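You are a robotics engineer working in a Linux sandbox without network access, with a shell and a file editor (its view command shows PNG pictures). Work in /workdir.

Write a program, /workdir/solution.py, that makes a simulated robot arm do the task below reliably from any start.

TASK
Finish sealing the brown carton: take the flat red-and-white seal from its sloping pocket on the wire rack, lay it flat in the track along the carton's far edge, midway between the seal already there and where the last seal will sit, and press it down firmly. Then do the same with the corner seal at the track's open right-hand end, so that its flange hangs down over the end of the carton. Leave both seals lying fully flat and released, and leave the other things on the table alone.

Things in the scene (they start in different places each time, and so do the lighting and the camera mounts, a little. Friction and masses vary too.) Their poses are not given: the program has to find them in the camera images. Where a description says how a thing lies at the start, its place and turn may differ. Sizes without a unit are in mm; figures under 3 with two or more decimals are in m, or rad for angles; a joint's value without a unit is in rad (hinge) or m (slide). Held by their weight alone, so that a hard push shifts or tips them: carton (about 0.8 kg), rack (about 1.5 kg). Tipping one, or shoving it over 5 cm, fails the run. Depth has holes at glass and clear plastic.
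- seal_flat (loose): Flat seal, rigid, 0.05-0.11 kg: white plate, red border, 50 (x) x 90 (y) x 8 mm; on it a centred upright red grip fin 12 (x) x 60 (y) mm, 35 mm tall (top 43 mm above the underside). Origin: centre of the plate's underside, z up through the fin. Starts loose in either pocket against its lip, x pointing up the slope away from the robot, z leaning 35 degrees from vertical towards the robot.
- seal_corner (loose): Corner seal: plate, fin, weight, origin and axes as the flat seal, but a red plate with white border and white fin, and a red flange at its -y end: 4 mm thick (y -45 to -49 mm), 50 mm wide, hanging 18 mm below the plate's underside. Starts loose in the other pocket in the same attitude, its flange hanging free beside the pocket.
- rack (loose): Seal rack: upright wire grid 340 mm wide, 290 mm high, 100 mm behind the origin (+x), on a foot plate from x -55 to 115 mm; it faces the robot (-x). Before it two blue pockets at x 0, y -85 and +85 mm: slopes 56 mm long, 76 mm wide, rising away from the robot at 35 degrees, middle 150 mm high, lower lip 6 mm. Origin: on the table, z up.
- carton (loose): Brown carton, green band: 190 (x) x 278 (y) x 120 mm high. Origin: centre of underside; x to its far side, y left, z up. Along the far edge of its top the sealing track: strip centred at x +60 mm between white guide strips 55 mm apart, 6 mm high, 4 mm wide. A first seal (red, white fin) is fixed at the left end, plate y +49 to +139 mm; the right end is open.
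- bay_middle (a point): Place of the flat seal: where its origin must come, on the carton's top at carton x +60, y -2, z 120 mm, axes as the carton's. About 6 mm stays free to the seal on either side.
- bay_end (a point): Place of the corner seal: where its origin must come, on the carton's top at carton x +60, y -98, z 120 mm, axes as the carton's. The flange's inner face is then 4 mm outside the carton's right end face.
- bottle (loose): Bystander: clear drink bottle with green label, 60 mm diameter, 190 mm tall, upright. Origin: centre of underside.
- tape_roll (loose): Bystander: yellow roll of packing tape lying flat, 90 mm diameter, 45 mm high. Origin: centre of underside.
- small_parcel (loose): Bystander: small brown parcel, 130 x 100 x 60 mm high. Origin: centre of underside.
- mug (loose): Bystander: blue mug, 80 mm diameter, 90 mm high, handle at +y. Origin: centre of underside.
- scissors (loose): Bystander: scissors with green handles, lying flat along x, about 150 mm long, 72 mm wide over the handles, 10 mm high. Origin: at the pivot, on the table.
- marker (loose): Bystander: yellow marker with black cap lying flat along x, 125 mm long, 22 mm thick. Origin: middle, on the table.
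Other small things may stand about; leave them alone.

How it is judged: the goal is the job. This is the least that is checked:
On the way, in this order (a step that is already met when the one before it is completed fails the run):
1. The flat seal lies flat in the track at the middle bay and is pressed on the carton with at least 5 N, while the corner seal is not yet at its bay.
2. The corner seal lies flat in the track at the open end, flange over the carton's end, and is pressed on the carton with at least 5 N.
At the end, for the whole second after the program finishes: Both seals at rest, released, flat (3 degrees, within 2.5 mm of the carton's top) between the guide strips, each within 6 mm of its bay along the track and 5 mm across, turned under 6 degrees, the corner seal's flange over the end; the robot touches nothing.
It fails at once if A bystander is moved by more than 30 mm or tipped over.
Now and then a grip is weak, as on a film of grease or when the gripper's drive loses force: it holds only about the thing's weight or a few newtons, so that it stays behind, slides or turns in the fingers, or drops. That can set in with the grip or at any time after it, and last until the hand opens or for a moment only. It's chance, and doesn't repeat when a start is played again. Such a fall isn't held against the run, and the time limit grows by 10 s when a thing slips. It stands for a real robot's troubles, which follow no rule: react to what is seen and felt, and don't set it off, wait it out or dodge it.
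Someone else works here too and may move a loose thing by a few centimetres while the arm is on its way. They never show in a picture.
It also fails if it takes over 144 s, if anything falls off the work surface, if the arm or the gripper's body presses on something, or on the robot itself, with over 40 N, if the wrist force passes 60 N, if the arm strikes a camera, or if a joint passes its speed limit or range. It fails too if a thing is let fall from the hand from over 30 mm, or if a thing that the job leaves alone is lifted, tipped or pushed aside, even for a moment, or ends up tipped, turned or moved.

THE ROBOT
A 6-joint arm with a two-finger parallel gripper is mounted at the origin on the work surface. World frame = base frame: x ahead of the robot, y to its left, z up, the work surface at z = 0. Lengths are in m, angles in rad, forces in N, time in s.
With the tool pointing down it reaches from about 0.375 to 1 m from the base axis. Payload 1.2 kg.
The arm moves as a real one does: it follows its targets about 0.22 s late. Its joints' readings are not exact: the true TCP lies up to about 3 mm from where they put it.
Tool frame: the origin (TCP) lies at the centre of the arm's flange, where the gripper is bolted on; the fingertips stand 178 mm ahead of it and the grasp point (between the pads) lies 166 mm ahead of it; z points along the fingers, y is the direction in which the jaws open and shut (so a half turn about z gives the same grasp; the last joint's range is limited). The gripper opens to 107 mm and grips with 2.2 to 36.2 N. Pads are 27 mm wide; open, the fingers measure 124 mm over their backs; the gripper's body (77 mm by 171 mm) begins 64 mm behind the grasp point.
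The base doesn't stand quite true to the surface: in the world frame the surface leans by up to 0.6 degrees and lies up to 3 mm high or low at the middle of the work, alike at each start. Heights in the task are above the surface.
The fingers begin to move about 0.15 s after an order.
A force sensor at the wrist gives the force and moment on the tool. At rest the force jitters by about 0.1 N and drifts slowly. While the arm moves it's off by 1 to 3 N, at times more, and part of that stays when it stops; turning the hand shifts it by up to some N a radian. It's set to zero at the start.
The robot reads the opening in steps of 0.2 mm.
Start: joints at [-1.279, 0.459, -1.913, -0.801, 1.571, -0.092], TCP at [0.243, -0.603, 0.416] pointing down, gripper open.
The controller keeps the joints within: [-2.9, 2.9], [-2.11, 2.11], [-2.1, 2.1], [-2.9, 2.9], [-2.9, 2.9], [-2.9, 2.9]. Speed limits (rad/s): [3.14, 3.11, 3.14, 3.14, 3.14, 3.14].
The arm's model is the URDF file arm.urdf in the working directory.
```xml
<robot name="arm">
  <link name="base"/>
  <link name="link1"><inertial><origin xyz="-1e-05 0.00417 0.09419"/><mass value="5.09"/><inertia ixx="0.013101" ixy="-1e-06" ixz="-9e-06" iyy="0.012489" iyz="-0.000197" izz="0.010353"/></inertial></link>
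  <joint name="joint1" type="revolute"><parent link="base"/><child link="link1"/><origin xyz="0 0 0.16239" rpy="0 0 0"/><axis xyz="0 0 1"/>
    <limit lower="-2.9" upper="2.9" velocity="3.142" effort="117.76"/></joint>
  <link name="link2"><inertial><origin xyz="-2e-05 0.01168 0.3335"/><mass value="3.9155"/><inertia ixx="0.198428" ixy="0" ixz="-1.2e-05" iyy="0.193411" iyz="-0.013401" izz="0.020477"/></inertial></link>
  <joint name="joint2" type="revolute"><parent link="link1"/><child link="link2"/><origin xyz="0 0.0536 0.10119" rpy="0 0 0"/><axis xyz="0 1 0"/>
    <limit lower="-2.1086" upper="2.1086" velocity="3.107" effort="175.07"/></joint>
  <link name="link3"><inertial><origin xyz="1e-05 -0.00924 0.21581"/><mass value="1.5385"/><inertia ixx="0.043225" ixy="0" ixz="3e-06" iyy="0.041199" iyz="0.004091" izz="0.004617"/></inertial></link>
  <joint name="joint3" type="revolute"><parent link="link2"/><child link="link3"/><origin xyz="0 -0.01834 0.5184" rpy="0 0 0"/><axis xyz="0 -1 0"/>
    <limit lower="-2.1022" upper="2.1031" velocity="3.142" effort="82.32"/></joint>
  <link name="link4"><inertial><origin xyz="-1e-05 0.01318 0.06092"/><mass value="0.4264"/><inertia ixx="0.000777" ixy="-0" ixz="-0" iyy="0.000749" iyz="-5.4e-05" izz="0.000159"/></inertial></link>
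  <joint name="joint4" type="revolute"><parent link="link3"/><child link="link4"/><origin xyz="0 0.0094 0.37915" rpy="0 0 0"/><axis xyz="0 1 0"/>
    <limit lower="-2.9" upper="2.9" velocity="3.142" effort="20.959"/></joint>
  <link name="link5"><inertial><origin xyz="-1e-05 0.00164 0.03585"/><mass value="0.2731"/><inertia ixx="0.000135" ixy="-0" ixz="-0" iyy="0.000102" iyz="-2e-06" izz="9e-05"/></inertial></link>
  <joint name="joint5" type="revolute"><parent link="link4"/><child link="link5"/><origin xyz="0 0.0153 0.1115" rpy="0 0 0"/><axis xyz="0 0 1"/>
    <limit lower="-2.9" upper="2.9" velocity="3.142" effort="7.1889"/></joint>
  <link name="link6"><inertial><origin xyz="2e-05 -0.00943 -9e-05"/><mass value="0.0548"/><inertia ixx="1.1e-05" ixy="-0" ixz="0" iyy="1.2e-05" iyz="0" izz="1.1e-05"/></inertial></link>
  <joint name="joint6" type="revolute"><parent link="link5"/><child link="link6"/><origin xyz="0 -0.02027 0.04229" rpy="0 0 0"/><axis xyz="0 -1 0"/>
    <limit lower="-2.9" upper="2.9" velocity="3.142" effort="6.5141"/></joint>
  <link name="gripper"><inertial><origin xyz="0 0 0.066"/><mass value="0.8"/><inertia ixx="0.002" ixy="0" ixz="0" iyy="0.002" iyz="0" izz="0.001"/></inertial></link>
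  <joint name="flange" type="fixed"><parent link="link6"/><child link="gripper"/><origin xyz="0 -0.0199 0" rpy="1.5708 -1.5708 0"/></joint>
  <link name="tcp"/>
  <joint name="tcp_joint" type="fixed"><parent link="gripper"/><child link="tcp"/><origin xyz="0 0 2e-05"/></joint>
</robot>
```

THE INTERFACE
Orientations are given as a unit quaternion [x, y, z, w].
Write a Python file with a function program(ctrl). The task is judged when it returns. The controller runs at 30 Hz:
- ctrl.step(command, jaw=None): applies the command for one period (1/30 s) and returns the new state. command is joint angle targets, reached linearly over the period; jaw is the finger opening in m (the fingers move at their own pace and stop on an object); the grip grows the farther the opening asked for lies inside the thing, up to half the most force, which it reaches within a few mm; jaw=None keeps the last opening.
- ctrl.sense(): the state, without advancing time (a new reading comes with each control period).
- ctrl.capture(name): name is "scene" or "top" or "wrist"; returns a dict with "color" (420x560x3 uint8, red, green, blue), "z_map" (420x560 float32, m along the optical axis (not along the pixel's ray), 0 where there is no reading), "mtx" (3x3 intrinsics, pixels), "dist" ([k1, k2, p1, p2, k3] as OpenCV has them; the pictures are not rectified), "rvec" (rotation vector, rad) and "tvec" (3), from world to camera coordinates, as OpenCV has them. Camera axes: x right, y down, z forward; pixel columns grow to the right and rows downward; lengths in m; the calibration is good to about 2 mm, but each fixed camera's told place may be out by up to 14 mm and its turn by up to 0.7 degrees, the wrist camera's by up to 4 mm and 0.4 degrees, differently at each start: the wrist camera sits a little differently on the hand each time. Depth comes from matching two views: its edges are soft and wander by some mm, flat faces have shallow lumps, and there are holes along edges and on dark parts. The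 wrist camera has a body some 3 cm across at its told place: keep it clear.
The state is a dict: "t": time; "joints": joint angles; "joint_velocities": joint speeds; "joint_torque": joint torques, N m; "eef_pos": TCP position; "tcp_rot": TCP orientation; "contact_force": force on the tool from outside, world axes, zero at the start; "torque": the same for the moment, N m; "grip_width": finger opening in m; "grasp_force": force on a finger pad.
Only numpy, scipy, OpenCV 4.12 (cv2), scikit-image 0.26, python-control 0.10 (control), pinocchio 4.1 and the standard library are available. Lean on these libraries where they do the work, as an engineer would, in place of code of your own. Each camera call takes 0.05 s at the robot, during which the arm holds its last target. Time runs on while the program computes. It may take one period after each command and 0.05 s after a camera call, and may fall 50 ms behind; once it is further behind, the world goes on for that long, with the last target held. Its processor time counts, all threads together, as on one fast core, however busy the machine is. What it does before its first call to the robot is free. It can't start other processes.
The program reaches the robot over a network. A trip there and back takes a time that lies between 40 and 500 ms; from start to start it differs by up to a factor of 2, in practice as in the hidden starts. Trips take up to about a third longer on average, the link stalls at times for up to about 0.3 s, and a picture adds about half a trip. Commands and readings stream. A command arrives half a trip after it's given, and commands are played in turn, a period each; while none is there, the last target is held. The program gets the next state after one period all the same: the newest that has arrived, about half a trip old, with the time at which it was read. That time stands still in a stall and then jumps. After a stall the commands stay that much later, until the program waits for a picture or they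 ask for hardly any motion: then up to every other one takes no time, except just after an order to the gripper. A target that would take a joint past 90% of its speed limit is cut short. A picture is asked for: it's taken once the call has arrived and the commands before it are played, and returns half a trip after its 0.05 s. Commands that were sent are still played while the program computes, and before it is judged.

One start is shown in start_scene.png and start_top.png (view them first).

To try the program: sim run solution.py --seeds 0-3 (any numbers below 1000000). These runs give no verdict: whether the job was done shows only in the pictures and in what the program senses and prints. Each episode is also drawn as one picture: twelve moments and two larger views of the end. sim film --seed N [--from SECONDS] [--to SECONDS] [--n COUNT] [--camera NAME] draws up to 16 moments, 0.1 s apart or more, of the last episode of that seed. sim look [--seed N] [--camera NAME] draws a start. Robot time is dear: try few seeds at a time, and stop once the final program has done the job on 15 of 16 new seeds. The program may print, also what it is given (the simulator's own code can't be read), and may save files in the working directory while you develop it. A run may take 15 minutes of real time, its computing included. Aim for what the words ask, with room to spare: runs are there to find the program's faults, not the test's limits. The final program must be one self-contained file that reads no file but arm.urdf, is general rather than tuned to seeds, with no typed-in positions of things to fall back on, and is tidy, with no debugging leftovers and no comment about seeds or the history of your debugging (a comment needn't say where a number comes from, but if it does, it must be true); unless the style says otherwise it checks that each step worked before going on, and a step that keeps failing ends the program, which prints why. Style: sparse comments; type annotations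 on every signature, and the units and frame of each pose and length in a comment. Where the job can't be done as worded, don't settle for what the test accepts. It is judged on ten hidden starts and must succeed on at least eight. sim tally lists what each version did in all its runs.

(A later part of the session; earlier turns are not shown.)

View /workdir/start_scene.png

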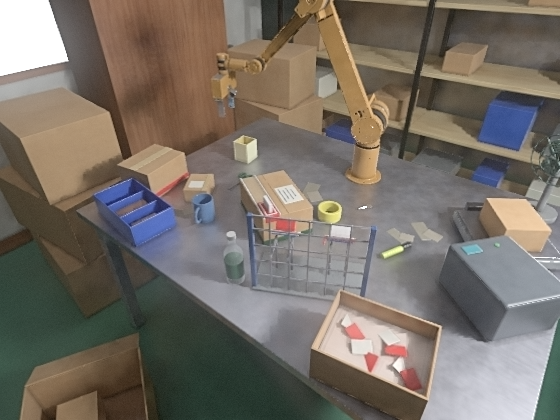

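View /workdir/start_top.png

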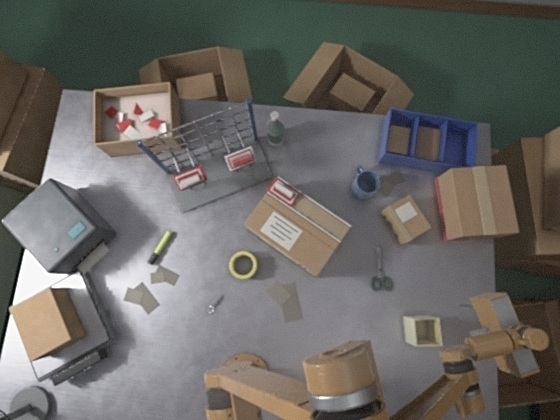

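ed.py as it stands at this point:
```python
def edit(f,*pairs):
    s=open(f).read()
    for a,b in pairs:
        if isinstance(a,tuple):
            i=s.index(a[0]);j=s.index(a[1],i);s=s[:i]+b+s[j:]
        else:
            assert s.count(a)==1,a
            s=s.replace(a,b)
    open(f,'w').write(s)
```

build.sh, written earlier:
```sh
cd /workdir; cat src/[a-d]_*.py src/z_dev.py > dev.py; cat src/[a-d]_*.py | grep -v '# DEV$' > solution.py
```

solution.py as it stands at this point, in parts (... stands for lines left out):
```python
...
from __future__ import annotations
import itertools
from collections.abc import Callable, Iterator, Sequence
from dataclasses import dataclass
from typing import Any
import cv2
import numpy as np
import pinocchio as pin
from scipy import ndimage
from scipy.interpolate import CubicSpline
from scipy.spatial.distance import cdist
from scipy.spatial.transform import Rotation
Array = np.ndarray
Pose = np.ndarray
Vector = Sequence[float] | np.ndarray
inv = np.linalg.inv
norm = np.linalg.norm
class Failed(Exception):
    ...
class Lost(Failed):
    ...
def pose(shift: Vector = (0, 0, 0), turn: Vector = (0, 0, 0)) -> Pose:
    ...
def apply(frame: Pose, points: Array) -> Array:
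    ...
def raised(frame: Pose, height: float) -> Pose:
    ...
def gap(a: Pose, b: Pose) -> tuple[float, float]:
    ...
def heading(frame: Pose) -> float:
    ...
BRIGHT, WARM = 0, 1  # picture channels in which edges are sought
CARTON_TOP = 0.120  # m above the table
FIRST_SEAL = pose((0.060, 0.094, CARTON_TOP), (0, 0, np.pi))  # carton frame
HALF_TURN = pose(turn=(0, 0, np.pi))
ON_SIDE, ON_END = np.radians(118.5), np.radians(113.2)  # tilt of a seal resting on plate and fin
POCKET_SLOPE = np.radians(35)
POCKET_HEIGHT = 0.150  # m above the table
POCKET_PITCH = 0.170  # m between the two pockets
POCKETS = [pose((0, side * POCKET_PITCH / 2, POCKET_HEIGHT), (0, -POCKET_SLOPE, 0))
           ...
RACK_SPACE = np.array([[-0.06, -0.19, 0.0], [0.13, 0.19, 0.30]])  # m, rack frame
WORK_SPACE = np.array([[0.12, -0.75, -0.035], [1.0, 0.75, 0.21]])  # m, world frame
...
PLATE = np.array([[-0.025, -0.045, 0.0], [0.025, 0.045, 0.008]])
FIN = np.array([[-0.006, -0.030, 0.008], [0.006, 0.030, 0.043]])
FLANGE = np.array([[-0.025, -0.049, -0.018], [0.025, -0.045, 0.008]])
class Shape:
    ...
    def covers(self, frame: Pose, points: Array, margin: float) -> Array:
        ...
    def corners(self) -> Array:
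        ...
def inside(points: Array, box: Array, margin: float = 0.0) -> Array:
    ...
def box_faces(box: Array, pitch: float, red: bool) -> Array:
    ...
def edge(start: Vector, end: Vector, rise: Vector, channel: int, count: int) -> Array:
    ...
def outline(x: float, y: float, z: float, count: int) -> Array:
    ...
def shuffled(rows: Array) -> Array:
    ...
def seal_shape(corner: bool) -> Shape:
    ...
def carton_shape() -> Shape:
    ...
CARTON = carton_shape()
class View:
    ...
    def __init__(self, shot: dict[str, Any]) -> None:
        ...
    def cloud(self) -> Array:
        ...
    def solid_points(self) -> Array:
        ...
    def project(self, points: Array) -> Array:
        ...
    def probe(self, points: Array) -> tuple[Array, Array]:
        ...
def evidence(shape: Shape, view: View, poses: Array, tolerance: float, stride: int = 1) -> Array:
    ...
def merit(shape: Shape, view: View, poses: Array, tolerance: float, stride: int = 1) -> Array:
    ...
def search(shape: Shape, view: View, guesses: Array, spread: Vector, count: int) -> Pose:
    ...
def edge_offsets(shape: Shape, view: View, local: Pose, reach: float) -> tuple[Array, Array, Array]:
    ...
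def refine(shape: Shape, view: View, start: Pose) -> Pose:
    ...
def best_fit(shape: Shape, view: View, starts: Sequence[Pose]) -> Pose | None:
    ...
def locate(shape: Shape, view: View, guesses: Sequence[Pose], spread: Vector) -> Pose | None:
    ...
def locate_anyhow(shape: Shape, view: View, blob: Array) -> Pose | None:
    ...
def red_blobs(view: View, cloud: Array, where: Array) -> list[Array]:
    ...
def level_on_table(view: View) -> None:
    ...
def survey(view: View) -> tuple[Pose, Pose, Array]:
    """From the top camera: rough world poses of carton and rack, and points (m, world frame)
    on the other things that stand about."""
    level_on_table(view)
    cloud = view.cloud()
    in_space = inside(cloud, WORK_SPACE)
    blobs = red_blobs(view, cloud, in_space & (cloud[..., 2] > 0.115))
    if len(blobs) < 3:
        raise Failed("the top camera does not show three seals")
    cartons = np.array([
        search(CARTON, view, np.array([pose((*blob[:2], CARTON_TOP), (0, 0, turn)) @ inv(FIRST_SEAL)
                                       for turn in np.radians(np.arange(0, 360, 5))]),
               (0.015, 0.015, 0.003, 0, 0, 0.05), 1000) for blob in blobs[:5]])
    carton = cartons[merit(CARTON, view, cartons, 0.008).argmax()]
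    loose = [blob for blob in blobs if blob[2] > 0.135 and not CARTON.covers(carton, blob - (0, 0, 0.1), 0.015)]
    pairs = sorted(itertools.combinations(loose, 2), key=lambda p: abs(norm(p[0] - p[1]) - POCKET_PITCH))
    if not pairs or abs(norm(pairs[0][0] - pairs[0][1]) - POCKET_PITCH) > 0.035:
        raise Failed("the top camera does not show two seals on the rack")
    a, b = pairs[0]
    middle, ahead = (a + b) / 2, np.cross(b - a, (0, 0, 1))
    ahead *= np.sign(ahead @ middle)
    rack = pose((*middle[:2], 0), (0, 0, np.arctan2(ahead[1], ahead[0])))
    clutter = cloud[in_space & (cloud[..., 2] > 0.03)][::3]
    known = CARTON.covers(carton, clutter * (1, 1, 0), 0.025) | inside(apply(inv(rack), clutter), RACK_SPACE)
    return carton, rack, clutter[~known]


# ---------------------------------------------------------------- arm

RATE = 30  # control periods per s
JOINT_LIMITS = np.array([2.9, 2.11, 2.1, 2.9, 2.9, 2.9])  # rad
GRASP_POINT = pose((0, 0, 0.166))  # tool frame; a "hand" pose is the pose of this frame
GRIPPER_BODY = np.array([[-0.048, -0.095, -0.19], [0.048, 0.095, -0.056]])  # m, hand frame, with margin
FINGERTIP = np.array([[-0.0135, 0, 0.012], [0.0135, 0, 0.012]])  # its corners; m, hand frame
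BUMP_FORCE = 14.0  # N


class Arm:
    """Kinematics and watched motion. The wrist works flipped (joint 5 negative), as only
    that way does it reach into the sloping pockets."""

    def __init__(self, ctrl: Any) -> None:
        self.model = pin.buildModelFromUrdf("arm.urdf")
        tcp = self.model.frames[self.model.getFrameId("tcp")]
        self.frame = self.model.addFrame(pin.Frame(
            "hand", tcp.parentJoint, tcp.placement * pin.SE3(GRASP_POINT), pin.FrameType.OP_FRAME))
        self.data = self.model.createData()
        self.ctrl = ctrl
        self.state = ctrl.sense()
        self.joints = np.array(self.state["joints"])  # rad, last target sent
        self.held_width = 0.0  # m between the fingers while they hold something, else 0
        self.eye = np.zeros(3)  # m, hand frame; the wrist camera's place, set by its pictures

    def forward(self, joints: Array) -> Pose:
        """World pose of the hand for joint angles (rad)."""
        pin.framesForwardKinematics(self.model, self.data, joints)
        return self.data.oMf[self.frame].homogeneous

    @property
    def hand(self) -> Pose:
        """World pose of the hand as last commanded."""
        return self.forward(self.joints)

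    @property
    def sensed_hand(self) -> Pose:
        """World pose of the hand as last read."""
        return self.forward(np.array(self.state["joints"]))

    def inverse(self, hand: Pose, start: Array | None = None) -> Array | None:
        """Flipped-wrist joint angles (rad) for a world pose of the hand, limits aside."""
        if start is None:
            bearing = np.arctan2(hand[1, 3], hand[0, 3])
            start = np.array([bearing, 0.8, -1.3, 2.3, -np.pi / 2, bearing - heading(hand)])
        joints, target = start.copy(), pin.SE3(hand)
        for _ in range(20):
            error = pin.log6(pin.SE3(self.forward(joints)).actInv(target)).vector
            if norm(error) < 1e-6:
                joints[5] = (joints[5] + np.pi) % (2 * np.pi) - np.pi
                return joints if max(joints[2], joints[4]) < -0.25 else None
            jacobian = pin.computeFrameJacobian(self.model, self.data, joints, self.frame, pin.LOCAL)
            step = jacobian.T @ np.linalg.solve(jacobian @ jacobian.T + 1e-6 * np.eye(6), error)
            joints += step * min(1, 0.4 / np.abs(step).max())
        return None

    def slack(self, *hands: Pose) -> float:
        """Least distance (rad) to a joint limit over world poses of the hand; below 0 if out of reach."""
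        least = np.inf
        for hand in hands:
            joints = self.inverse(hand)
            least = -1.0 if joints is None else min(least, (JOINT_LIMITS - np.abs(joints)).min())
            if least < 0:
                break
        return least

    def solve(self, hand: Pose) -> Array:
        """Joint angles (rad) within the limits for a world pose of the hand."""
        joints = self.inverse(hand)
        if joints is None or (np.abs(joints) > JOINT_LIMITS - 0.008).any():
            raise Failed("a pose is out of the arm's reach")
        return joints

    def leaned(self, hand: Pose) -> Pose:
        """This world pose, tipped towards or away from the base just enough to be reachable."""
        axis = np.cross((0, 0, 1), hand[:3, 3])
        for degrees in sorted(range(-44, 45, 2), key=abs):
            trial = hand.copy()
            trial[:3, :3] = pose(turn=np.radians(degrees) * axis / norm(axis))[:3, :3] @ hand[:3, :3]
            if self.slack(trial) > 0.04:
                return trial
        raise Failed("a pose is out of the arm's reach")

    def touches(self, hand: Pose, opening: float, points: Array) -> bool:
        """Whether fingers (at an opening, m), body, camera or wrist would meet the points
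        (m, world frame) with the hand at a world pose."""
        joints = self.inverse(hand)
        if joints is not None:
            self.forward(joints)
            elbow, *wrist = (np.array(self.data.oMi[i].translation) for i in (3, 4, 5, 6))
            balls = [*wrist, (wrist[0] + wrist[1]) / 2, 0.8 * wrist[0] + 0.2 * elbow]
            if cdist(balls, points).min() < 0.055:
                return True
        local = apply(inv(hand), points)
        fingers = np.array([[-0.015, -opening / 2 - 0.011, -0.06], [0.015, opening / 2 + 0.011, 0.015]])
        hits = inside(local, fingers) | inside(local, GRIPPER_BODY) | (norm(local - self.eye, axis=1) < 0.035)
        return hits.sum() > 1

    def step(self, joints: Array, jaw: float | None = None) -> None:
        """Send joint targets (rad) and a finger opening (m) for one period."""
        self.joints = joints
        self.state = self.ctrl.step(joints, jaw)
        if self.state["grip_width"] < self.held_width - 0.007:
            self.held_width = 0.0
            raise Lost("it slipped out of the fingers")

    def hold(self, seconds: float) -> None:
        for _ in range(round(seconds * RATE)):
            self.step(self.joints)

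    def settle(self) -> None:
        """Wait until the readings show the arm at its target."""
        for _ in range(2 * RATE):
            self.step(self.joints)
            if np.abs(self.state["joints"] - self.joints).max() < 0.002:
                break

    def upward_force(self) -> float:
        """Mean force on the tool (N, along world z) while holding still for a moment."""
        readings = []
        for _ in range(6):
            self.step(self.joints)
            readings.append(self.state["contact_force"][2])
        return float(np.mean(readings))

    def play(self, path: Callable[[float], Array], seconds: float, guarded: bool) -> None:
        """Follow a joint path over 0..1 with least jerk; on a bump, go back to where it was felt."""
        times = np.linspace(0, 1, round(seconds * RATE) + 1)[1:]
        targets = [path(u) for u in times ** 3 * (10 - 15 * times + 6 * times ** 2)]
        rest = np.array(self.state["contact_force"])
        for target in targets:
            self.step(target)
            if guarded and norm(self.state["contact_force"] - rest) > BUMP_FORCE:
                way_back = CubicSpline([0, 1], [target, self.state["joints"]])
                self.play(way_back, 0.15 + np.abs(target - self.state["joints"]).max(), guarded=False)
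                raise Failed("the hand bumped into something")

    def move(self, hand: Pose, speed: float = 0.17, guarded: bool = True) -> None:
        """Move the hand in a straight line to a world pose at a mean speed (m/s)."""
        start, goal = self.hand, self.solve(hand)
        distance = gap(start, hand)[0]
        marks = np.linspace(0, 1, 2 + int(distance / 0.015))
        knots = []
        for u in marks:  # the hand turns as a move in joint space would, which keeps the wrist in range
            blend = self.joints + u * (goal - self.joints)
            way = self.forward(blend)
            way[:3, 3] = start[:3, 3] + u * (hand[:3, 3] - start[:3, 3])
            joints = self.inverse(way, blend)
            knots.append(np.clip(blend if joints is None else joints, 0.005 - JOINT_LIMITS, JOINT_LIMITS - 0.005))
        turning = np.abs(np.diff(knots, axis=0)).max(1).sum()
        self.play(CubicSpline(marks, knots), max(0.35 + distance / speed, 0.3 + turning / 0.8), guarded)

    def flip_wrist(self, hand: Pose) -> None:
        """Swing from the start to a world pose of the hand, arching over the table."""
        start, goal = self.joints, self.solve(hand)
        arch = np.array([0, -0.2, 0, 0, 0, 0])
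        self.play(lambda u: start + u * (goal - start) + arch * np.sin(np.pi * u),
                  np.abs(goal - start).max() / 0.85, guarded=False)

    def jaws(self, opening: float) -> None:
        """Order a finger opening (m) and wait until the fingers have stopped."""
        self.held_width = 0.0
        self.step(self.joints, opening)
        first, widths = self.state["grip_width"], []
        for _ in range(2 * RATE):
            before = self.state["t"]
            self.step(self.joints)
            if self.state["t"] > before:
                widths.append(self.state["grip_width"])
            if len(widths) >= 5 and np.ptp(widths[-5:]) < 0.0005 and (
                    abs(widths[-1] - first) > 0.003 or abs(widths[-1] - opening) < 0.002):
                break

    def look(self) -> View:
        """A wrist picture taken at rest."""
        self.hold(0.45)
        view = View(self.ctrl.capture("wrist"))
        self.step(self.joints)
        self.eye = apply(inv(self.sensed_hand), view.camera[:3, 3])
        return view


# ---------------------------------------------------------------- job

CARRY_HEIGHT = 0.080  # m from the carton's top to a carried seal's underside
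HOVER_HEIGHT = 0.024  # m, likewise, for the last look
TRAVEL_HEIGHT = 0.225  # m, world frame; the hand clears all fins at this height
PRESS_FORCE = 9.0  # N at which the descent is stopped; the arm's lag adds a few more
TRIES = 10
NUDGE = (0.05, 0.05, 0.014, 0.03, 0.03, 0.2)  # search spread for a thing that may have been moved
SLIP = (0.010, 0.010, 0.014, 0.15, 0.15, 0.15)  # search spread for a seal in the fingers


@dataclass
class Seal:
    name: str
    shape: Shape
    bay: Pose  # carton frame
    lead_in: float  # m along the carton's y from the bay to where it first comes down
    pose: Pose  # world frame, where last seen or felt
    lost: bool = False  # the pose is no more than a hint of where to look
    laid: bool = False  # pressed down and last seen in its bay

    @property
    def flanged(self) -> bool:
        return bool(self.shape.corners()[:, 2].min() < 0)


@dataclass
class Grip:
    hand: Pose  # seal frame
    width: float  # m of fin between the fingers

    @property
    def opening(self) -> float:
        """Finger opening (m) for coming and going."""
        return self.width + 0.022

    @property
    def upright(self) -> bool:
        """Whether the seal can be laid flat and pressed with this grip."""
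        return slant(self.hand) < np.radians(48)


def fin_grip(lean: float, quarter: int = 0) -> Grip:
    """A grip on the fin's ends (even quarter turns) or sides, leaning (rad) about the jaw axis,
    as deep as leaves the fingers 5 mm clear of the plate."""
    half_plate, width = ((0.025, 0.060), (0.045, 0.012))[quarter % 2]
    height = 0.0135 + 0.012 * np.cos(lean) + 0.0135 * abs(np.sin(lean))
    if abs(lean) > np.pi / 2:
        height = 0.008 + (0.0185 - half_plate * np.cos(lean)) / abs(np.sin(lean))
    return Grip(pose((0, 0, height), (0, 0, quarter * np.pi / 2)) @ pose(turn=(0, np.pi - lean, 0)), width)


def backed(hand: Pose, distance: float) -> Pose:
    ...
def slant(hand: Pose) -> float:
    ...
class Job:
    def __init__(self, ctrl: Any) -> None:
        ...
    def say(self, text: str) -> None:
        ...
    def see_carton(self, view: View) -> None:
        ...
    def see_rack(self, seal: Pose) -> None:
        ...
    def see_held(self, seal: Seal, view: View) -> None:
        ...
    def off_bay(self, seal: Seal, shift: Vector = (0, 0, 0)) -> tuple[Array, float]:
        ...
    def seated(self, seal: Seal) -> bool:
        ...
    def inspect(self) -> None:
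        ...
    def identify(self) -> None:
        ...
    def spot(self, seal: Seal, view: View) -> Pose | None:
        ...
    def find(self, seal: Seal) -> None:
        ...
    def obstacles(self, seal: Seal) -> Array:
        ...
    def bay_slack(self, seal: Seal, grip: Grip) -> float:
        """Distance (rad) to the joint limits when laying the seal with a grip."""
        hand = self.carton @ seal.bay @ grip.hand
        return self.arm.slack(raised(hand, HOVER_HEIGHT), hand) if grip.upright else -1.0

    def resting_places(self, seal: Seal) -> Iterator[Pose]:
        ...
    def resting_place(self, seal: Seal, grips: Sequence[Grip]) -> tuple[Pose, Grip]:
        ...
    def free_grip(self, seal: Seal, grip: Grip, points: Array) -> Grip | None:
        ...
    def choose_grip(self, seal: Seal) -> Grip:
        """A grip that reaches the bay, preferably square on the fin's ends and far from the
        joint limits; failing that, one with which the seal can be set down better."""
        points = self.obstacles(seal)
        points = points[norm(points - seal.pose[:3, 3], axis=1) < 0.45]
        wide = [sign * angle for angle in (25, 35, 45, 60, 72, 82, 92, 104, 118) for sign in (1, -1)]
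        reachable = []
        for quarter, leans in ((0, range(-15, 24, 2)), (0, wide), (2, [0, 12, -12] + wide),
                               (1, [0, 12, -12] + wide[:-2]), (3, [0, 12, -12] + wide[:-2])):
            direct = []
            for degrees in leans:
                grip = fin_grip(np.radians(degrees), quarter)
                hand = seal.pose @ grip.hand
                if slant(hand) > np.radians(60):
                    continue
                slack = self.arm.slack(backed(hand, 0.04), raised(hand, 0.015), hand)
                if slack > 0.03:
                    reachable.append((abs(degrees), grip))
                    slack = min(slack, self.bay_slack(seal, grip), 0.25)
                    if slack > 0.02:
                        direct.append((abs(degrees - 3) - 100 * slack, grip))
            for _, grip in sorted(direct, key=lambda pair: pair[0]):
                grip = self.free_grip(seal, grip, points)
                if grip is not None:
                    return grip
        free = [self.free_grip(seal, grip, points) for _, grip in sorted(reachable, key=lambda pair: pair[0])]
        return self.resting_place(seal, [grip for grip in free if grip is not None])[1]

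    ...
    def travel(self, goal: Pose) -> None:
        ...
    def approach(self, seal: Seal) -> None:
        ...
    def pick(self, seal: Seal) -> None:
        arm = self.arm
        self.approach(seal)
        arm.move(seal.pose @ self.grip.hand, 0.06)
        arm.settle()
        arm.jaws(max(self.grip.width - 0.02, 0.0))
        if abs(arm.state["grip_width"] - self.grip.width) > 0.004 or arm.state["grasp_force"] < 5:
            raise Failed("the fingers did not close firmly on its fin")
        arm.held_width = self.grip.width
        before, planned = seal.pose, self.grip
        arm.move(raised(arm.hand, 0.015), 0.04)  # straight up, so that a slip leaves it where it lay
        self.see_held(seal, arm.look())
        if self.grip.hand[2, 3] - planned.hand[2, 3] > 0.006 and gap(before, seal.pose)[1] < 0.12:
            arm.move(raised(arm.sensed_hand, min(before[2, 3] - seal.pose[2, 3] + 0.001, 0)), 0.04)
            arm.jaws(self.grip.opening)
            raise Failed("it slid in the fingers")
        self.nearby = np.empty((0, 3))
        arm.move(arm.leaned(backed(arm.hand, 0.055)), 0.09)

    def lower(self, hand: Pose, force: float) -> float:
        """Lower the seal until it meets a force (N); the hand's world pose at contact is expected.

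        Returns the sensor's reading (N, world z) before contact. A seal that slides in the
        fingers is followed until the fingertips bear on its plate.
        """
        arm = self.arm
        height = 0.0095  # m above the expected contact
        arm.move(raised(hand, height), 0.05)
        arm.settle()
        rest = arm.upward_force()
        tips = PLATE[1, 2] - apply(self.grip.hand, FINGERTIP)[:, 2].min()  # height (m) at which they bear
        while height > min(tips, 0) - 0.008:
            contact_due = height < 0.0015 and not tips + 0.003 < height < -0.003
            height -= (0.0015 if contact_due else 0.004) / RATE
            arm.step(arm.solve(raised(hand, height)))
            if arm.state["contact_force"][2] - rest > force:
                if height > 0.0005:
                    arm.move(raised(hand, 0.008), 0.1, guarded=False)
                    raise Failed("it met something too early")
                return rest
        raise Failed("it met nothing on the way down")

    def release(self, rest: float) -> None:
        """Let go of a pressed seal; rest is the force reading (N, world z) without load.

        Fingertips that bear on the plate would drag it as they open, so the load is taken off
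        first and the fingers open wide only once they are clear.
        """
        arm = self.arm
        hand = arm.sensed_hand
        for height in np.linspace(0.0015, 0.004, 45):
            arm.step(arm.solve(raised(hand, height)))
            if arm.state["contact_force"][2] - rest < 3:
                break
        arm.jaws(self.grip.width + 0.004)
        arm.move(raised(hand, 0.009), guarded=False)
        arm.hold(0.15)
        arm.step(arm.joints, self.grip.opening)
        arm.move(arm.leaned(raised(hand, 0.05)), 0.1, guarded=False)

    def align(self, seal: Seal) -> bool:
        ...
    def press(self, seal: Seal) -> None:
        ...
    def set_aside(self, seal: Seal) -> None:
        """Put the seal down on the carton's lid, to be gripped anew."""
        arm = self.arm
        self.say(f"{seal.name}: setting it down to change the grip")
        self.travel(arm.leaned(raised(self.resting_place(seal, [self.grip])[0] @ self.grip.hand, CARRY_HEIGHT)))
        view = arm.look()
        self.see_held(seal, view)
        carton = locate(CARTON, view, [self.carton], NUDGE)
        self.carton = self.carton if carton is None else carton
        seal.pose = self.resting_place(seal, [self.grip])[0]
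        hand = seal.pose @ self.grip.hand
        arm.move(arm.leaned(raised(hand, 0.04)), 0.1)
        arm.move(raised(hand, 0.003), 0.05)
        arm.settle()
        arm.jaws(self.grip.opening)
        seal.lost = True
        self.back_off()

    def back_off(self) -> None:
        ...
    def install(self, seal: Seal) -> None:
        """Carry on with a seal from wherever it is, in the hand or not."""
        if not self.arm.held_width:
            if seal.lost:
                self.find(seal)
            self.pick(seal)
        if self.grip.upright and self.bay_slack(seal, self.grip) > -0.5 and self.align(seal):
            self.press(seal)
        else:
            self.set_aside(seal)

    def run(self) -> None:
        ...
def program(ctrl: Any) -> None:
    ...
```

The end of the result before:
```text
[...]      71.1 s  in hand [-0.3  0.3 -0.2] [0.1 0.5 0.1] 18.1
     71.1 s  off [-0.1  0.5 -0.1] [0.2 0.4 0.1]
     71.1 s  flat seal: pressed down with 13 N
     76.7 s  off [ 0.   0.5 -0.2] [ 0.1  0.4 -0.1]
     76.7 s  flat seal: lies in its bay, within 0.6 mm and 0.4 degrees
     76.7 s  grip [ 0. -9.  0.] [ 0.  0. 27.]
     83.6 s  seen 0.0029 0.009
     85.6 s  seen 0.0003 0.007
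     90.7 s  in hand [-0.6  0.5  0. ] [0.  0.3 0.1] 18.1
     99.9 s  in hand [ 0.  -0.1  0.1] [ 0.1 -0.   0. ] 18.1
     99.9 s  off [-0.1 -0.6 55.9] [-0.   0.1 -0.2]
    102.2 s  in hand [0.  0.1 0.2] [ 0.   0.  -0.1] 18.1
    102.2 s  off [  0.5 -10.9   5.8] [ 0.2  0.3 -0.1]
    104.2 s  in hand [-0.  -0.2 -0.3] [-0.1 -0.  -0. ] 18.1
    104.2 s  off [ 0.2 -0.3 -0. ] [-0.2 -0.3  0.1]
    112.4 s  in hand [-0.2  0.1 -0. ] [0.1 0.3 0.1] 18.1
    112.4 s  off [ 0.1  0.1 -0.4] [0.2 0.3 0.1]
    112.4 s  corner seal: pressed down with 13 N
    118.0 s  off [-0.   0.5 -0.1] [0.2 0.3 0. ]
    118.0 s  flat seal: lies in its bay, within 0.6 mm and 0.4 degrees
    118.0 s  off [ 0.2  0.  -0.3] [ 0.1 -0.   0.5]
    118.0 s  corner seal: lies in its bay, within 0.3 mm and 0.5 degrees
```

```bash
cd /workdir; python3 - <<'E'
from ed import edit
edit('src/d_job.py',
(("    def upright(","def fin_grip"),'''    def lays(self) -> bool:
        """Whether the seal can be laid with this grip: fairly upright, and on the fin's ends, so
        that the camera looks across the track and sees where along it the seal is."""
        return slant(self.hand) < np.radians(48) and abs(self.hand[1, 1]) > 0.9


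'''),
("if grip.upright else -1.0","if grip.lays else -1.0"),
("if self.grip.upright and self.bay_slack(seal, self.grip) > -0.5 and","if self.bay_slack(seal, self.grip) > -0.02 and"),
("self.arm.slack(backed(hand, 0.04), raised(hand, 0.015), hand)\n                if slack > 0.03:","self.arm.slack(backed(hand, 0.02), raised(hand, 0.015), hand)\n                if slack > 0.025:"),
("np.linspace(0.0015, 0.004, 45)","np.linspace(0.0015, 0.003, 30)"),
("""        seal.lost = True
        self.back_off()""","""        seal.lost = bool(seal.pose[2, 2] < np.cos(0.21))  # let go tilted, it tips upright
        self.back_off()"""),
("""        arm.settle()
        arm.jaws(self.grip.opening)
        seal.lost""","""        arm.settle()
        arm.held_width = 0.0
        seal.lost"""))
E
sh build.sh; cp dev.py vis.py; python3 t8.py; python3 t10.py | tail -1; sim run dev.py --seeds 23-23 | grep -v "locate.*True"; cat solution.py | sed -n '/^# -* job/,$p'
```

```text
11 stage 0.493 0.753 0.14
[ 0.01855811  0.01295185  0.04494616  0.24979947  1.58592337 12.86666667] [3.61688672e-02 1.56538197e-02 2.99052306e-01 2.49799856e-01
 1.59390251e+00 2.13262204e+01] [4.55823561e-02 1.85792446e-02 5.41094905e-01 2.49800246e-01
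 1.60058695e+00 3.25666667e+01]
[(('end', 'nogrip0'), 12), (('end', 2), 18), (('side', 'nogrip0'), 9), (('side', 2), 16), (('side', 3), 5), (('up', 1), 30)] 0.0512530999397164 0.2744274139404297
seed 23: ran (111.42 s, 1.31 s of it while the program computed)
  peaks (forces smoothed over 0.04 s; joint_speed as a share of its limit): {'wrist_N': 12.4, 'joint_speed': 0.5}; upsets: ['carton was moved 27 mm at 21.2 s']
  printed:
      5.7 s  grip [ 0. -5.  0.] [ 0.  0. 27.]
      8.4 s  seen 0.0006 0.016
     10.5 s  seen 0.0003 0.006
     15.6 s  in hand [-0.6  0.4  0.1] [ 0.2 -0.1  0.1] 18.1
     23.2 s  in hand [0.1 0.1 0.4] [-0.1 -0.  -0. ] 18.1
     23.2 s  flat seal: setting it down to change the grip
     29.8 s  in hand [-0.  -0.1 -0. ] [ 0.1 -0.1  0. ] 18.1
     34.3 s  grip [  0. -15.   0.] [ 0.  0. 29.]
     36.3 s  seen 0.0007 0.009
     38.3 s  seen 0.0003 0.005
     43.1 s  in hand [-0.4  0.3 -0.1] [ 0.  -0.1 -0.1] 18.1
     50.6 s  in hand [-0.1 -0.   0.5] [ 0.1 -0.1  0. ] 18.1
     50.6 s  off [ 0.7 -2.3 57.1] [ 0.  -0.1 -0. ]
     53.1 s  in hand [ 0.1  0.2 -0.2] [-0.1  0.3  0. ] 18.1
     53.1 s  off [  0.3 -29.5   5.8] [-0.2  0.4  0. ]
     55.4 s  in hand [ 0.1 -0.4 -0.1] [ 0.1 -0.1 -0. ] 18.1
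     55.4 s  off [ 0.6 -0.4 -0.1] [ 0.1 -0.  -0. ]
     63.4 s  in hand [-0.3  0.3 -0.1] [0.1 0.4 0.1] 18.1
     63.4 s  off [ 0.1  0.5 -0.2] [0.1 0.3 0.1]
     63.4 s  flat seal: pressed down with 13 N
     69.0 s  off [ 0.2  0.5 -0.1] [ 0.1  0.4 -0.1]
     69.0 s  flat seal: lies in its bay, within 0.6 mm and 0.4 degrees
     69.0 s  grip [ 0. -9.  0.] [ 0.  0. 27.]
     75.7 s  seen 0.0029 0.011
     77.7 s  seen 0.0003 0.010
     82.8 s  in hand [-0.6  0.5 -0.1] [ 0.   0.6 -0. ] 18.1
     91.6 s  in hand [-0.2 -0.1  0.1] [-0.  -0.2  0.1] 18.1
     91.6 s  off [-0.3 -0.5 56. ] [-0.3 -0.1 -0.1]
     93.9 s  in hand [0.3 0.3 0.4] [ 0.1 -0.   0. ] 18.1
     93.9 s  off [  0.8 -10.8   6. ] [0.4 0.2 0.1]
     95.9 s  in hand [-0.1 -0.2 -0.4] [-0.   0.2 -0.1] 18.1
     95.9 s  off [ 0.  -0.4 -0.1] [-0.2 -0.1 -0.1]
    104.0 s  in hand [-0.1  0.2  0. ] [0.1 0.1 0. ] 18.1
    104.0 s  off [0.2 0.2 0.1] [ 0.2 -0.1  0. ]
    104.0 s  corner seal: pressed down with 13 N
    109.6 s  off [ 0.2  0.6 -0.3] [0.2 0.6 0.1]
    109.6 s  flat seal: lies in its bay, within 0.6 mm and 0.6 degrees
    109.6 s  off [ 0.3 -0.  -0.3] [0.1 0.3 0.4]
    109.6 s  corner seal: lies in its bay, within 0.4 mm and 0.5 degrees
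    Done: both seals are pressed down and lie flat in their bays.
    /workdir/data/r_9959.pkl
seed 23 drawn, picture: /workdir/pics/film_50_23.png
1 run
# ---------------------------------------------------------------- job

CARRY_HEIGHT = 0.080  # m from the carton's top to a carried seal's underside
HOVER_HEIGHT = 0.024  # m, likewise, for the last look
TRAVEL_HEIGHT = 0.225  # m, world frame; the hand clears all fins at this height
PRESS_FORCE = 9.0  # N at which the descent is stopped; the arm's lag adds a few more
TRIES = 10
NUDGE = (0.05, 0.05, 0.014, 0.03, 0.03, 0.2)  # search spread for a thing that may have been moved
SLIP = (0.010, 0.010, 0.014, 0.15, 0.15, 0.15)  # search spread for a seal in the fingers


@dataclass
class Seal:
    name: str
    shape: Shape
    bay: Pose  # carton frame
    lead_in: float  # m along the carton's y from the bay to where it first comes down
    pose: Pose  # world frame, where last seen or felt
    lost: bool = False  # the pose is no more than a hint of where to look
    laid: bool = False  # pressed down and last seen in its bay

    @property
    def flanged(self) -> bool:
        return bool(self.shape.corners()[:, 2].min() < 0)


@dataclass
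class Grip:
    hand: Pose  # seal frame
    width: float  # m of fin between the fingers

    @property
    def opening(self) -> float:
        """Finger opening (m) for coming and going."""
        return self.width + 0.022

    @property
    def lays(self) -> bool:
        """Whether the seal can be laid with this grip: fairly upright, and on the fin's ends, so
        that the camera looks across the track and sees where along it the seal is."""
        return slant(self.hand) < np.radians(48) and abs(self.hand[1, 1]) > 0.9


def fin_grip(lean: float, quarter: int = 0) -> Grip:
    """A grip on the fin's ends (even quarter turns) or sides, leaning (rad) about the jaw axis,
    as deep as leaves the fingers 5 mm clear of the plate."""
    half_plate, width = ((0.025, 0.060), (0.045, 0.012))[quarter % 2]
    height = 0.0135 + 0.012 * np.cos(lean) + 0.0135 * abs(np.sin(lean))
    if abs(lean) > np.pi / 2:
        height = 0.008 + (0.0185 - half_plate * np.cos(lean)) / abs(np.sin(lean))
    return Grip(pose((0, 0, height), (0, 0, quarter * np.pi / 2)) @ pose(turn=(0, np.pi - lean, 0)), width)


def backed(hand: Pose, distance: float) -> Pose:
    """A world pose of the hand drawn back along the fingers by a distance (m)."""
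    return hand @ pose((0, 0, -distance))


def slant(hand: Pose) -> float:
    """Angle (rad) between a hand's fingers and straight down in the pose's parent frame."""
    return float(np.arccos(np.clip(-hand[2, 2], -1, 1)))


class Job:
    def __init__(self, ctrl: Any) -> None:
        shapes = seal_shape(False), seal_shape(True)
        self.arm = Arm(ctrl)
        self.carton, self.rack, self.clutter = survey(View(ctrl.capture("top")))  # world frame
        self.seals = [Seal("flat seal", shapes[0], pose((0.060, -0.002, CARTON_TOP)), -0.030, self.rack),
                      Seal("corner seal", shapes[1], pose((0.060, -0.098, CARTON_TOP)), -0.011, self.rack)]
        self.nearby = np.empty((0, 3))  # m, world frame; surfaces seen round a fallen seal
        self.grip = fin_grip(0)

    def say(self, text: str) -> None:
        print(f"{self.arm.state['t']:5.1f} s  {text}")

    # ---- seeing

    def see_carton(self, view: View) -> None:
        found = locate(CARTON, view, [self.carton], NUDGE)
        if found is None:
            raise Failed("the carton's track is not in the picture")
        self.carton = found

    def see_rack(self, seal: Pose) -> None:
        """Update the rack from a seal's world pose, if that lies in a pocket."""
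        for pocket in POCKETS:
            shift, turn = gap(self.rack @ pocket, seal)
            if shift < 0.07 and turn < 0.3 and abs(seal[2, 3] - POCKET_HEIGHT) < 0.02:
                rack = seal @ inv(pocket)
                self.rack = pose(rack[:3, 3], (0, 0, heading(rack)))

    def see_held(self, seal: Seal, view: View) -> None:
        """Measure the held seal's world pose and with it the grip."""
        hand = self.arm.sensed_hand
        guesses = [hand @ pose((0, 0, slide), (0, np.radians(swing), 0)) @ inv(self.grip.hand)
                   for swing in (0, -15, 15, -30, 30, -45, 45, -65, 65) for slide in (0, 0.015)]
        found = locate(seal.shape, view, guesses, SLIP)
        if found is None:
            raise Failed("it is not seen in the fingers")
        seal.pose, self.grip = found, Grip(inv(found) @ hand, self.grip.width)

    def off_bay(self, seal: Seal, shift: Vector = (0, 0, 0)) -> tuple[Array, float]:
        """The seal's offset (m, carton axes) and turn (rad) from its bay plus a shift (m, carton axes)."""
        local = inv(self.carton @ seal.bay @ pose(shift)) @ seal.pose
        return local[:3, 3], gap(local, pose())[1]

    def seated(self, seal: Seal) -> bool:
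        offset, turn = self.off_bay(seal)
        return bool((np.abs(offset) < (0.003, 0.0035, 0.0018)).all() and turn < np.radians(2.5))

    def inspect(self) -> None:
        """Check from above that the seals laid so far lie in their bays."""
        self.grip = fin_grip(0)
        self.arm.step(self.arm.joints, self.grip.opening)
        self.travel(self.arm.leaned(self.carton @ pose((0.055, -0.045, CARTON_TOP + 0.10)) @ self.grip.hand))
        view = self.arm.look()
        self.see_carton(view)
        for seal in self.seals:
            if seal.laid:
                found = locate(seal.shape, view, [self.carton @ seal.bay], SLIP)
                seal.lost = found is None
                seal.pose = self.carton @ seal.bay if seal.lost else found
                seal.laid = not seal.lost and self.seated(seal)
                shift, turn = gap(self.carton @ seal.bay, seal.pose)
                self.say(f"{seal.name}: lies in its bay, within {shift * 1000:.1f} mm and {np.degrees(turn):.1f} degrees"
                         if seal.laid else f"{seal.name}: is not in its bay")

    def identify(self) -> None:
        """Bring the hand before the rack and tell which seal is in which pocket."""
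        middle = self.rack @ pose((0, 0, POCKET_HEIGHT), (0, -POCKET_SLOPE, 0))
        self.arm.step(self.arm.joints, self.grip.opening)
        self.arm.flip_wrist(self.arm.leaned(backed(middle @ self.grip.hand, 0.20)))
        view = self.arm.look()
        for seal in self.seals:
            found = locate(seal.shape, view, [self.rack @ pocket for pocket in POCKETS], NUDGE)
            seal.lost = found is None
            if not seal.lost:
                seal.pose = found
                self.see_rack(found)

    def spot(self, seal: Seal, view: View) -> Pose | None:
        """World pose of a lost seal anywhere in a picture, the other two seals masked out."""
        carton = locate(CARTON, view, [self.carton], NUDGE)
        self.carton = self.carton if carton is None else carton
        cloud = view.cloud()
        view.red &= ~self.seals[1].shape.covers(self.carton @ FIRST_SEAL, cloud, 0.004)
        for other in self.seals:
            if other is not seal and not other.lost:
                view.red &= ~other.shape.covers(other.pose, cloud, 0.004)
        blobs = red_blobs(view, cloud, inside(cloud, WORK_SPACE))
        for blob in sorted(blobs[:6], key=lambda b: norm(b[:2] - seal.pose[:2, 3]))[:3]:
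            found = locate_anyhow(seal.shape, view, blob)
            if found is not None:
                # The flat seal looks the same turned half round: take the turn nearer the last one.
                return found if seal.flanged or found[:3, 1] @ seal.pose[:3, 1] > 0 else found @ HALF_TURN
        return None

    def find(self, seal: Seal) -> None:
        """Look for a lost seal, first where it was lost and then round rack and carton."""
        there, radius = seal.pose[:3, 3], norm(seal.pose[:2, 3])
        # Stations are a place (m, world frame) and an outward lean (rad) for the hand.
        stations = [(there * max(radius - nearer, 0.31) / radius, 0) for nearer in (0.03, 0.18)]
        stations += [(apply(frame, np.array([x, y, 0])), lean) for frame, x, y, lean in (
            (self.rack, -0.22, 0, 0.45), (self.rack, -0.10, 0.15, 0), (self.rack, -0.07, -0.2, 0),
            (self.carton, -0.17, 0, 0), (self.carton, 0.02, 0, 0), (self.carton, 0.10, -0.14, 0))]
        for place, lean in stations:
            above = pose((*place[:2], 0.29), (0, 0, np.arctan2(place[1], place[0])))
            self.travel(self.arm.leaned(above @ fin_grip(lean).hand))
            view = self.arm.look()
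            found = self.spot(seal, view)
            if found is not None:
                points = view.solid_points()
                self.nearby = points[(points[:, 2] < 0.25) & ~seal.shape.covers(found, points, 0.005)]
                seal.pose, seal.lost = found, False
                return
        raise Failed("it is nowhere to be seen")

    # ---- planning

    def obstacles(self, seal: Seal) -> Array:
        """Points (m, world frame) on all that is known to stand about, but for this seal."""
        grid = box_faces(np.array([[0.097, -0.175, 0], [0.103, 0.175, 0.29]]), 0.015, False)[:, :3]
        slope = box_faces(np.array([[-0.031, -0.038, -0.006], [0.028, 0.038, 0]]), 0.01, False)[:, :3]
        parts = [self.clutter, self.nearby, apply(self.rack, grid),
                 apply(self.carton, box_faces(CARTON.boxes[0], 0.012, False)[:, :3]),
                 apply(self.carton @ FIRST_SEAL, seal.shape.faces[:, :3])]
        parts += [apply(self.rack @ pocket, slope) for pocket in POCKETS]
        parts += [apply(other.pose, other.shape.faces[:, :3])
                  for other in self.seals if other is not seal and not other.lost]
        return np.vstack(parts)

    def bay_slack(self, seal: Seal, grip: Grip) -> float:
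        """Distance (rad) to the joint limits when laying the seal with a grip."""
        hand = self.carton @ seal.bay @ grip.hand
        return self.arm.slack(raised(hand, HOVER_HEIGHT), hand) if grip.lays else -1.0

    def resting_places(self, seal: Seal) -> Iterator[Pose]:
        """World poses, best first, from which the seal can be let go on the carton's lid:
        upright, then tilted so little that it rights itself, then lying but easier to reach."""
        turns = np.radians(sorted(range(-150, 181, 30), key=abs))
        standing = pose(turn=(-np.arctan2(0.018, 0.090) * seal.flanged, 0, 0))
        tilts = [(0, 0, 0)] + [angle * np.array(axis) for angle in np.radians([13, 26, 35])
                               for axis in ((0, 1, 0), (0, -1, 0), (1, 0, 0), (-1, 0, 0))]
        attitudes = [pose(turn=(0, 0, turn)) @ pose(turn=tilt) @ standing for tilt in tilts for turn in turns]
        attitudes += [pose(turn=(0, 0, np.radians(turn) + facing)) @ pose(turn=tilt) for turn in (60, -60, 90, -90)
                      for tilt, facing in (((0, -ON_SIDE, 0), 0), ((0, ON_SIDE, 0), np.pi),
                                           ((ON_END, 0, 0), -np.pi / 2), ((-ON_END, 0, 0), np.pi / 2))]
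        for attitude in attitudes:
            corners = apply(attitude, seal.shape.corners())
            x, y = (corners.min(0) + corners.max(0))[:2] / 2
            yield self.carton @ pose((-0.034 - x, -0.02 - y, CARTON_TOP - corners[:, 2].min())) @ attitude

    def resting_place(self, seal: Seal, grips: Sequence[Grip]) -> tuple[Pose, Grip]:
        """The best resting place (world frame) that one of the grips reaches, and that grip."""
        points = self.obstacles(seal)
        for place, grip in itertools.product(self.resting_places(seal), grips):
            hand = place @ grip.hand
            if (slant(hand) < np.radians(72) and self.arm.slack(raised(hand, 0.04), hand) > 0.06
                    and not self.arm.touches(hand, grip.opening, points)):
                return place, grip
        raise Failed("no grip leads to its bay or to a place for gripping it anew")

    def free_grip(self, seal: Seal, grip: Grip, points: Array) -> Grip | None:
        """The grip, drawn back a little if need be, with a way in that is free of the points
        (m, world frame)."""
        for shallower in (0, 0.005, 0.009, 0.012):
            hand = backed(seal.pose @ grip.hand, shallower)
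            if not self.arm.touches(hand, grip.opening, points):
                way = [backed(hand, 0.03), backed(hand, 0.06), backed(hand, 0.09), raised(hand, 0.015)]
                way += [raised(backed(hand, 0.07), height) for height in (0.04, 0.08, 0.12)]
                blocked = any(self.arm.touches(h, grip.opening, points) for h in way)
                return None if blocked else Grip(backed(grip.hand, shallower), grip.width)
        return None

    def choose_grip(self, seal: Seal) -> Grip:
        """A grip that reaches the bay, preferably square on the fin's ends and far from the
        joint limits; failing that, one with which the seal can be set down better."""
        points = self.obstacles(seal)
        points = points[norm(points - seal.pose[:3, 3], axis=1) < 0.45]
        wide = [sign * angle for angle in (25, 35, 45, 60, 72, 82, 92, 104, 118) for sign in (1, -1)]
        reachable = []
        for quarter, leans in ((0, range(-15, 24, 2)), (0, wide), (2, [0, 12, -12] + wide),
                               (1, [0, 12, -12] + wide[:-2]), (3, [0, 12, -12] + wide[:-2])):
            direct = []
            for degrees in leans:
                grip = fin_grip(np.radians(degrees), quarter)
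                hand = seal.pose @ grip.hand
                if slant(hand) > np.radians(60):
                    continue
                slack = self.arm.slack(backed(hand, 0.02), raised(hand, 0.015), hand)
                if slack > 0.025:
                    reachable.append((abs(degrees), grip))
                    slack = min(slack, self.bay_slack(seal, grip), 0.25)
                    if slack > 0.02:
                        direct.append((abs(degrees - 3) - 100 * slack, grip))
            for _, grip in sorted(direct, key=lambda pair: pair[0]):
                grip = self.free_grip(seal, grip, points)
                if grip is not None:
                    return grip
        free = [self.free_grip(seal, grip, points) for _, grip in sorted(reachable, key=lambda pair: pair[0])]
        return self.resting_place(seal, [grip for grip in free if grip is not None])[1]

    # ---- moving

    def travel(self, goal: Pose) -> None:
        """Take the hand to a world pose, above the fins and round the front of the rack."""
        start = self.arm.hand
        height = max(TRAVEL_HEIGHT, goal[2, 3])
        if norm(start[:2, 3] - goal[:2, 3]) > 0.07:
            if start[2, 3] < TRAVEL_HEIGHT - 0.012:
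                self.arm.move(self.arm.leaned(raised(start, height - start[2, 3])))
            above = raised(goal, height - goal[2, 3])
            ends = [apply(inv(self.rack), end[:3, 3]) for end in (start, goal)]
            if max(ends[0][1], ends[1][1]) > -0.28:
                for (x, y, _), limit in zip(ends, (-0.07 if self.arm.held_width else -0.02, -0.02)):
                    if x > limit:
                        above[:2, 3] = apply(self.rack, np.array([-0.08, y, 0]))[:2]
                        self.arm.move(self.arm.leaned(above))
            if height > goal[2, 3] + 0.012:
                self.arm.move(self.arm.leaned(raised(goal, height - goal[2, 3])))
        self.arm.move(goal)

    def approach(self, seal: Seal) -> None:
        """Close in on a seal in stages, following it if it has been moved."""
        self.grip = self.choose_grip(seal)
        distances = [0.09, 0.04]
        for _ in range(6):
            self.arm.step(self.arm.joints, self.grip.opening)
            self.travel(self.arm.leaned(backed(seal.pose @ self.grip.hand, distances[0])))
            found = locate(seal.shape, self.arm.look(), [seal.pose], NUDGE)
            if found is None:
                raise Lost("it is not where it was")
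            shift, turn = gap(found, seal.pose)
            seal.pose = found
            self.see_rack(found)
            if shift > 0.008 or turn > 0.1:
                self.grip, distances = self.choose_grip(seal), [0.09, 0.04]
            else:
                distances.pop(0)
            if not distances:
                return
        raise Failed("it does not keep still")

    def pick(self, seal: Seal) -> None:
        arm = self.arm
        self.approach(seal)
        arm.move(seal.pose @ self.grip.hand, 0.06)
        arm.settle()
        arm.jaws(max(self.grip.width - 0.02, 0.0))
        if abs(arm.state["grip_width"] - self.grip.width) > 0.004 or arm.state["grasp_force"] < 5:
            raise Failed("the fingers did not close firmly on its fin")
        arm.held_width = self.grip.width
        before, planned = seal.pose, self.grip
        arm.move(raised(arm.hand, 0.015), 0.04)  # straight up, so that a slip leaves it where it lay
        self.see_held(seal, arm.look())
        if self.grip.hand[2, 3] - planned.hand[2, 3] > 0.006 and gap(before, seal.pose)[1] < 0.12:
            arm.move(raised(arm.sensed_hand, min(before[2, 3] - seal.pose[2, 3] + 0.001, 0)), 0.04)
            arm.jaws(self.grip.opening)
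            raise Failed("it slid in the fingers")
        self.nearby = np.empty((0, 3))
        arm.move(arm.leaned(backed(arm.hand, 0.055)), 0.09)

    def lower(self, hand: Pose, force: float) -> float:
        """Lower the seal until it meets a force (N); the hand's world pose at contact is expected.

        Returns the sensor's reading (N, world z) before contact. A seal that slides in the
        fingers is followed until the fingertips bear on its plate.
        """
        arm = self.arm
        height = 0.0095  # m above the expected contact
        arm.move(raised(hand, height), 0.05)
        arm.settle()
        rest = arm.upward_force()
        tips = PLATE[1, 2] - apply(self.grip.hand, FINGERTIP)[:, 2].min()  # height (m) at which they bear
        while height > min(tips, 0) - 0.008:
            contact_due = height < 0.0015 and not tips + 0.003 < height < -0.003
            height -= (0.0015 if contact_due else 0.004) / RATE
            arm.step(arm.solve(raised(hand, height)))
            if arm.state["contact_force"][2] - rest > force:
                if height > 0.0005:
                    arm.move(raised(hand, 0.008), 0.1, guarded=False)
                    raise Failed("it met something too early")
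                return rest
        raise Failed("it met nothing on the way down")

    def release(self, rest: float) -> None:
        """Let go of a pressed seal; rest is the force reading (N, world z) without load.

        Fingertips that bear on the plate would drag it as they open, so the load is taken off
        first and the fingers open wide only once they are clear.
        """
        arm = self.arm
        hand = arm.sensed_hand
        for height in np.linspace(0.0015, 0.003, 30):
            arm.step(arm.solve(raised(hand, height)))
            if arm.state["contact_force"][2] - rest < 3:
                break
        arm.jaws(self.grip.width + 0.004)
        arm.move(raised(hand, 0.009), guarded=False)
        arm.hold(0.15)
        arm.step(arm.joints, self.grip.opening)
        arm.move(arm.leaned(raised(hand, 0.05)), 0.1, guarded=False)

    def align(self, seal: Seal) -> bool:
        """Bring the seal to hover over its bay; False if this grip cannot reach it.

        Seal and track are measured in the same picture, so errors of camera and arm cancel.
        It comes down nearer the open end, clear of the next seal's fin should the carton shift.
        """
        self.travel(self.arm.leaned(raised(self.carton @ seal.bay @ self.grip.hand, CARRY_HEIGHT)))
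        for tries in range(7):
            view = self.arm.look()
            self.see_held(seal, view)
            self.see_carton(view)
            if self.bay_slack(seal, self.grip) < 0.012:
                return False
            offset, turn = self.off_bay(seal, (0, 0, HOVER_HEIGHT))
            if norm(offset[:2]) < 0.002 and abs(offset[2]) < 0.005 and turn < 0.03:
                return True
            if tries == 0:
                hand = self.carton @ seal.bay @ pose((0, seal.lead_in, HOVER_HEIGHT + 0.006)) @ self.grip.hand
                self.arm.move(self.arm.leaned(hand), 0.1)
            else:
                self.arm.move(self.carton @ seal.bay @ pose((0, 0, HOVER_HEIGHT)) @ self.grip.hand, 0.08)
        raise Failed("it does not come to rest over its bay")

    def press(self, seal: Seal) -> None:
        """Lay the hovering seal in its bay, press it down and let go."""
        arm = self.arm
        rest = self.lower(self.carton @ seal.bay @ self.grip.hand, PRESS_FORCE)
        view = arm.look()
        force = arm.upward_force() - rest
        self.see_held(seal, view)
        self.see_carton(view)
        if not self.seated(seal):
            raise Failed("it is not flat in its bay")
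        if force < PRESS_FORCE - 1:
            raise Failed("the pressing force did not hold")
        self.say(f"{seal.name}: pressed down with {force:.0f} N")
        self.release(rest)
        seal.laid = True

    def set_aside(self, seal: Seal) -> None:
        """Put the seal down on the carton's lid, to be gripped anew."""
        arm = self.arm
        self.say(f"{seal.name}: setting it down to change the grip")
        self.travel(arm.leaned(raised(self.resting_place(seal, [self.grip])[0] @ self.grip.hand, CARRY_HEIGHT)))
        view = arm.look()
        self.see_held(seal, view)
        carton = locate(CARTON, view, [self.carton], NUDGE)
        self.carton = self.carton if carton is None else carton
        seal.pose = self.resting_place(seal, [self.grip])[0]
        hand = seal.pose @ self.grip.hand
        arm.move(arm.leaned(raised(hand, 0.04)), 0.1)
        arm.move(raised(hand, 0.003), 0.05)
        arm.settle()
        arm.held_width = 0.0
        seal.lost = bool(seal.pose[2, 2] < np.cos(0.21))  # let go tilted, it tips upright
        self.back_off()

    def back_off(self) -> None:
        """Get clear of things, keeping hold of the seal if it is in the hand."""
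        arm = self.arm
        hand = arm.sensed_hand
        if arm.held_width:
            height = np.clip(TRAVEL_HEIGHT - hand[2, 3], 0, 0.05)
            arm.move(arm.leaned(raised(hand, height)), 0.08, guarded=False)
        else:
            arm.jaws(self.grip.opening)
            if hand[2, 3] < TRAVEL_HEIGHT - 0.012:
                arm.move(arm.leaned(backed(hand, 0.07)), guarded=False)

    def install(self, seal: Seal) -> None:
        """Carry on with a seal from wherever it is, in the hand or not."""
        if not self.arm.held_width:
            if seal.lost:
                self.find(seal)
            self.pick(seal)
        if self.bay_slack(seal, self.grip) > -0.02 and self.align(seal):
            self.press(seal)
        else:
            self.set_aside(seal)

    def run(self) -> None:
        self.identify()
        seal, trouble = self.seals[0], None
        for _ in range(TRIES):
            try:
                if trouble and not seal.laid:
                    self.back_off()
                trouble = None
                if not seal.laid:
                    self.install(seal)
                if seal.laid:
                    self.inspect()
                    if all(other.laid for other in self.seals):
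                        return
                    seal = next(other for other in self.seals if not other.laid)
            except Failed as error:
                trouble = error
                if isinstance(error, Lost):
                    seal.pose, seal.lost, seal.laid = self.arm.sensed_hand @ inv(self.grip.hand), True, False
                self.say(f"{seal.name}: {error}")
        raise Failed(f"too many tries; {seal.name}: {trouble or 'not in its bay yet'}")


def program(ctrl: Any) -> None:
    try:
        Job(ctrl).run()
        print("Done: both seals are pressed down and lie flat in their bays.")
    except Failed as error:
        print("Stopped:", error)
```

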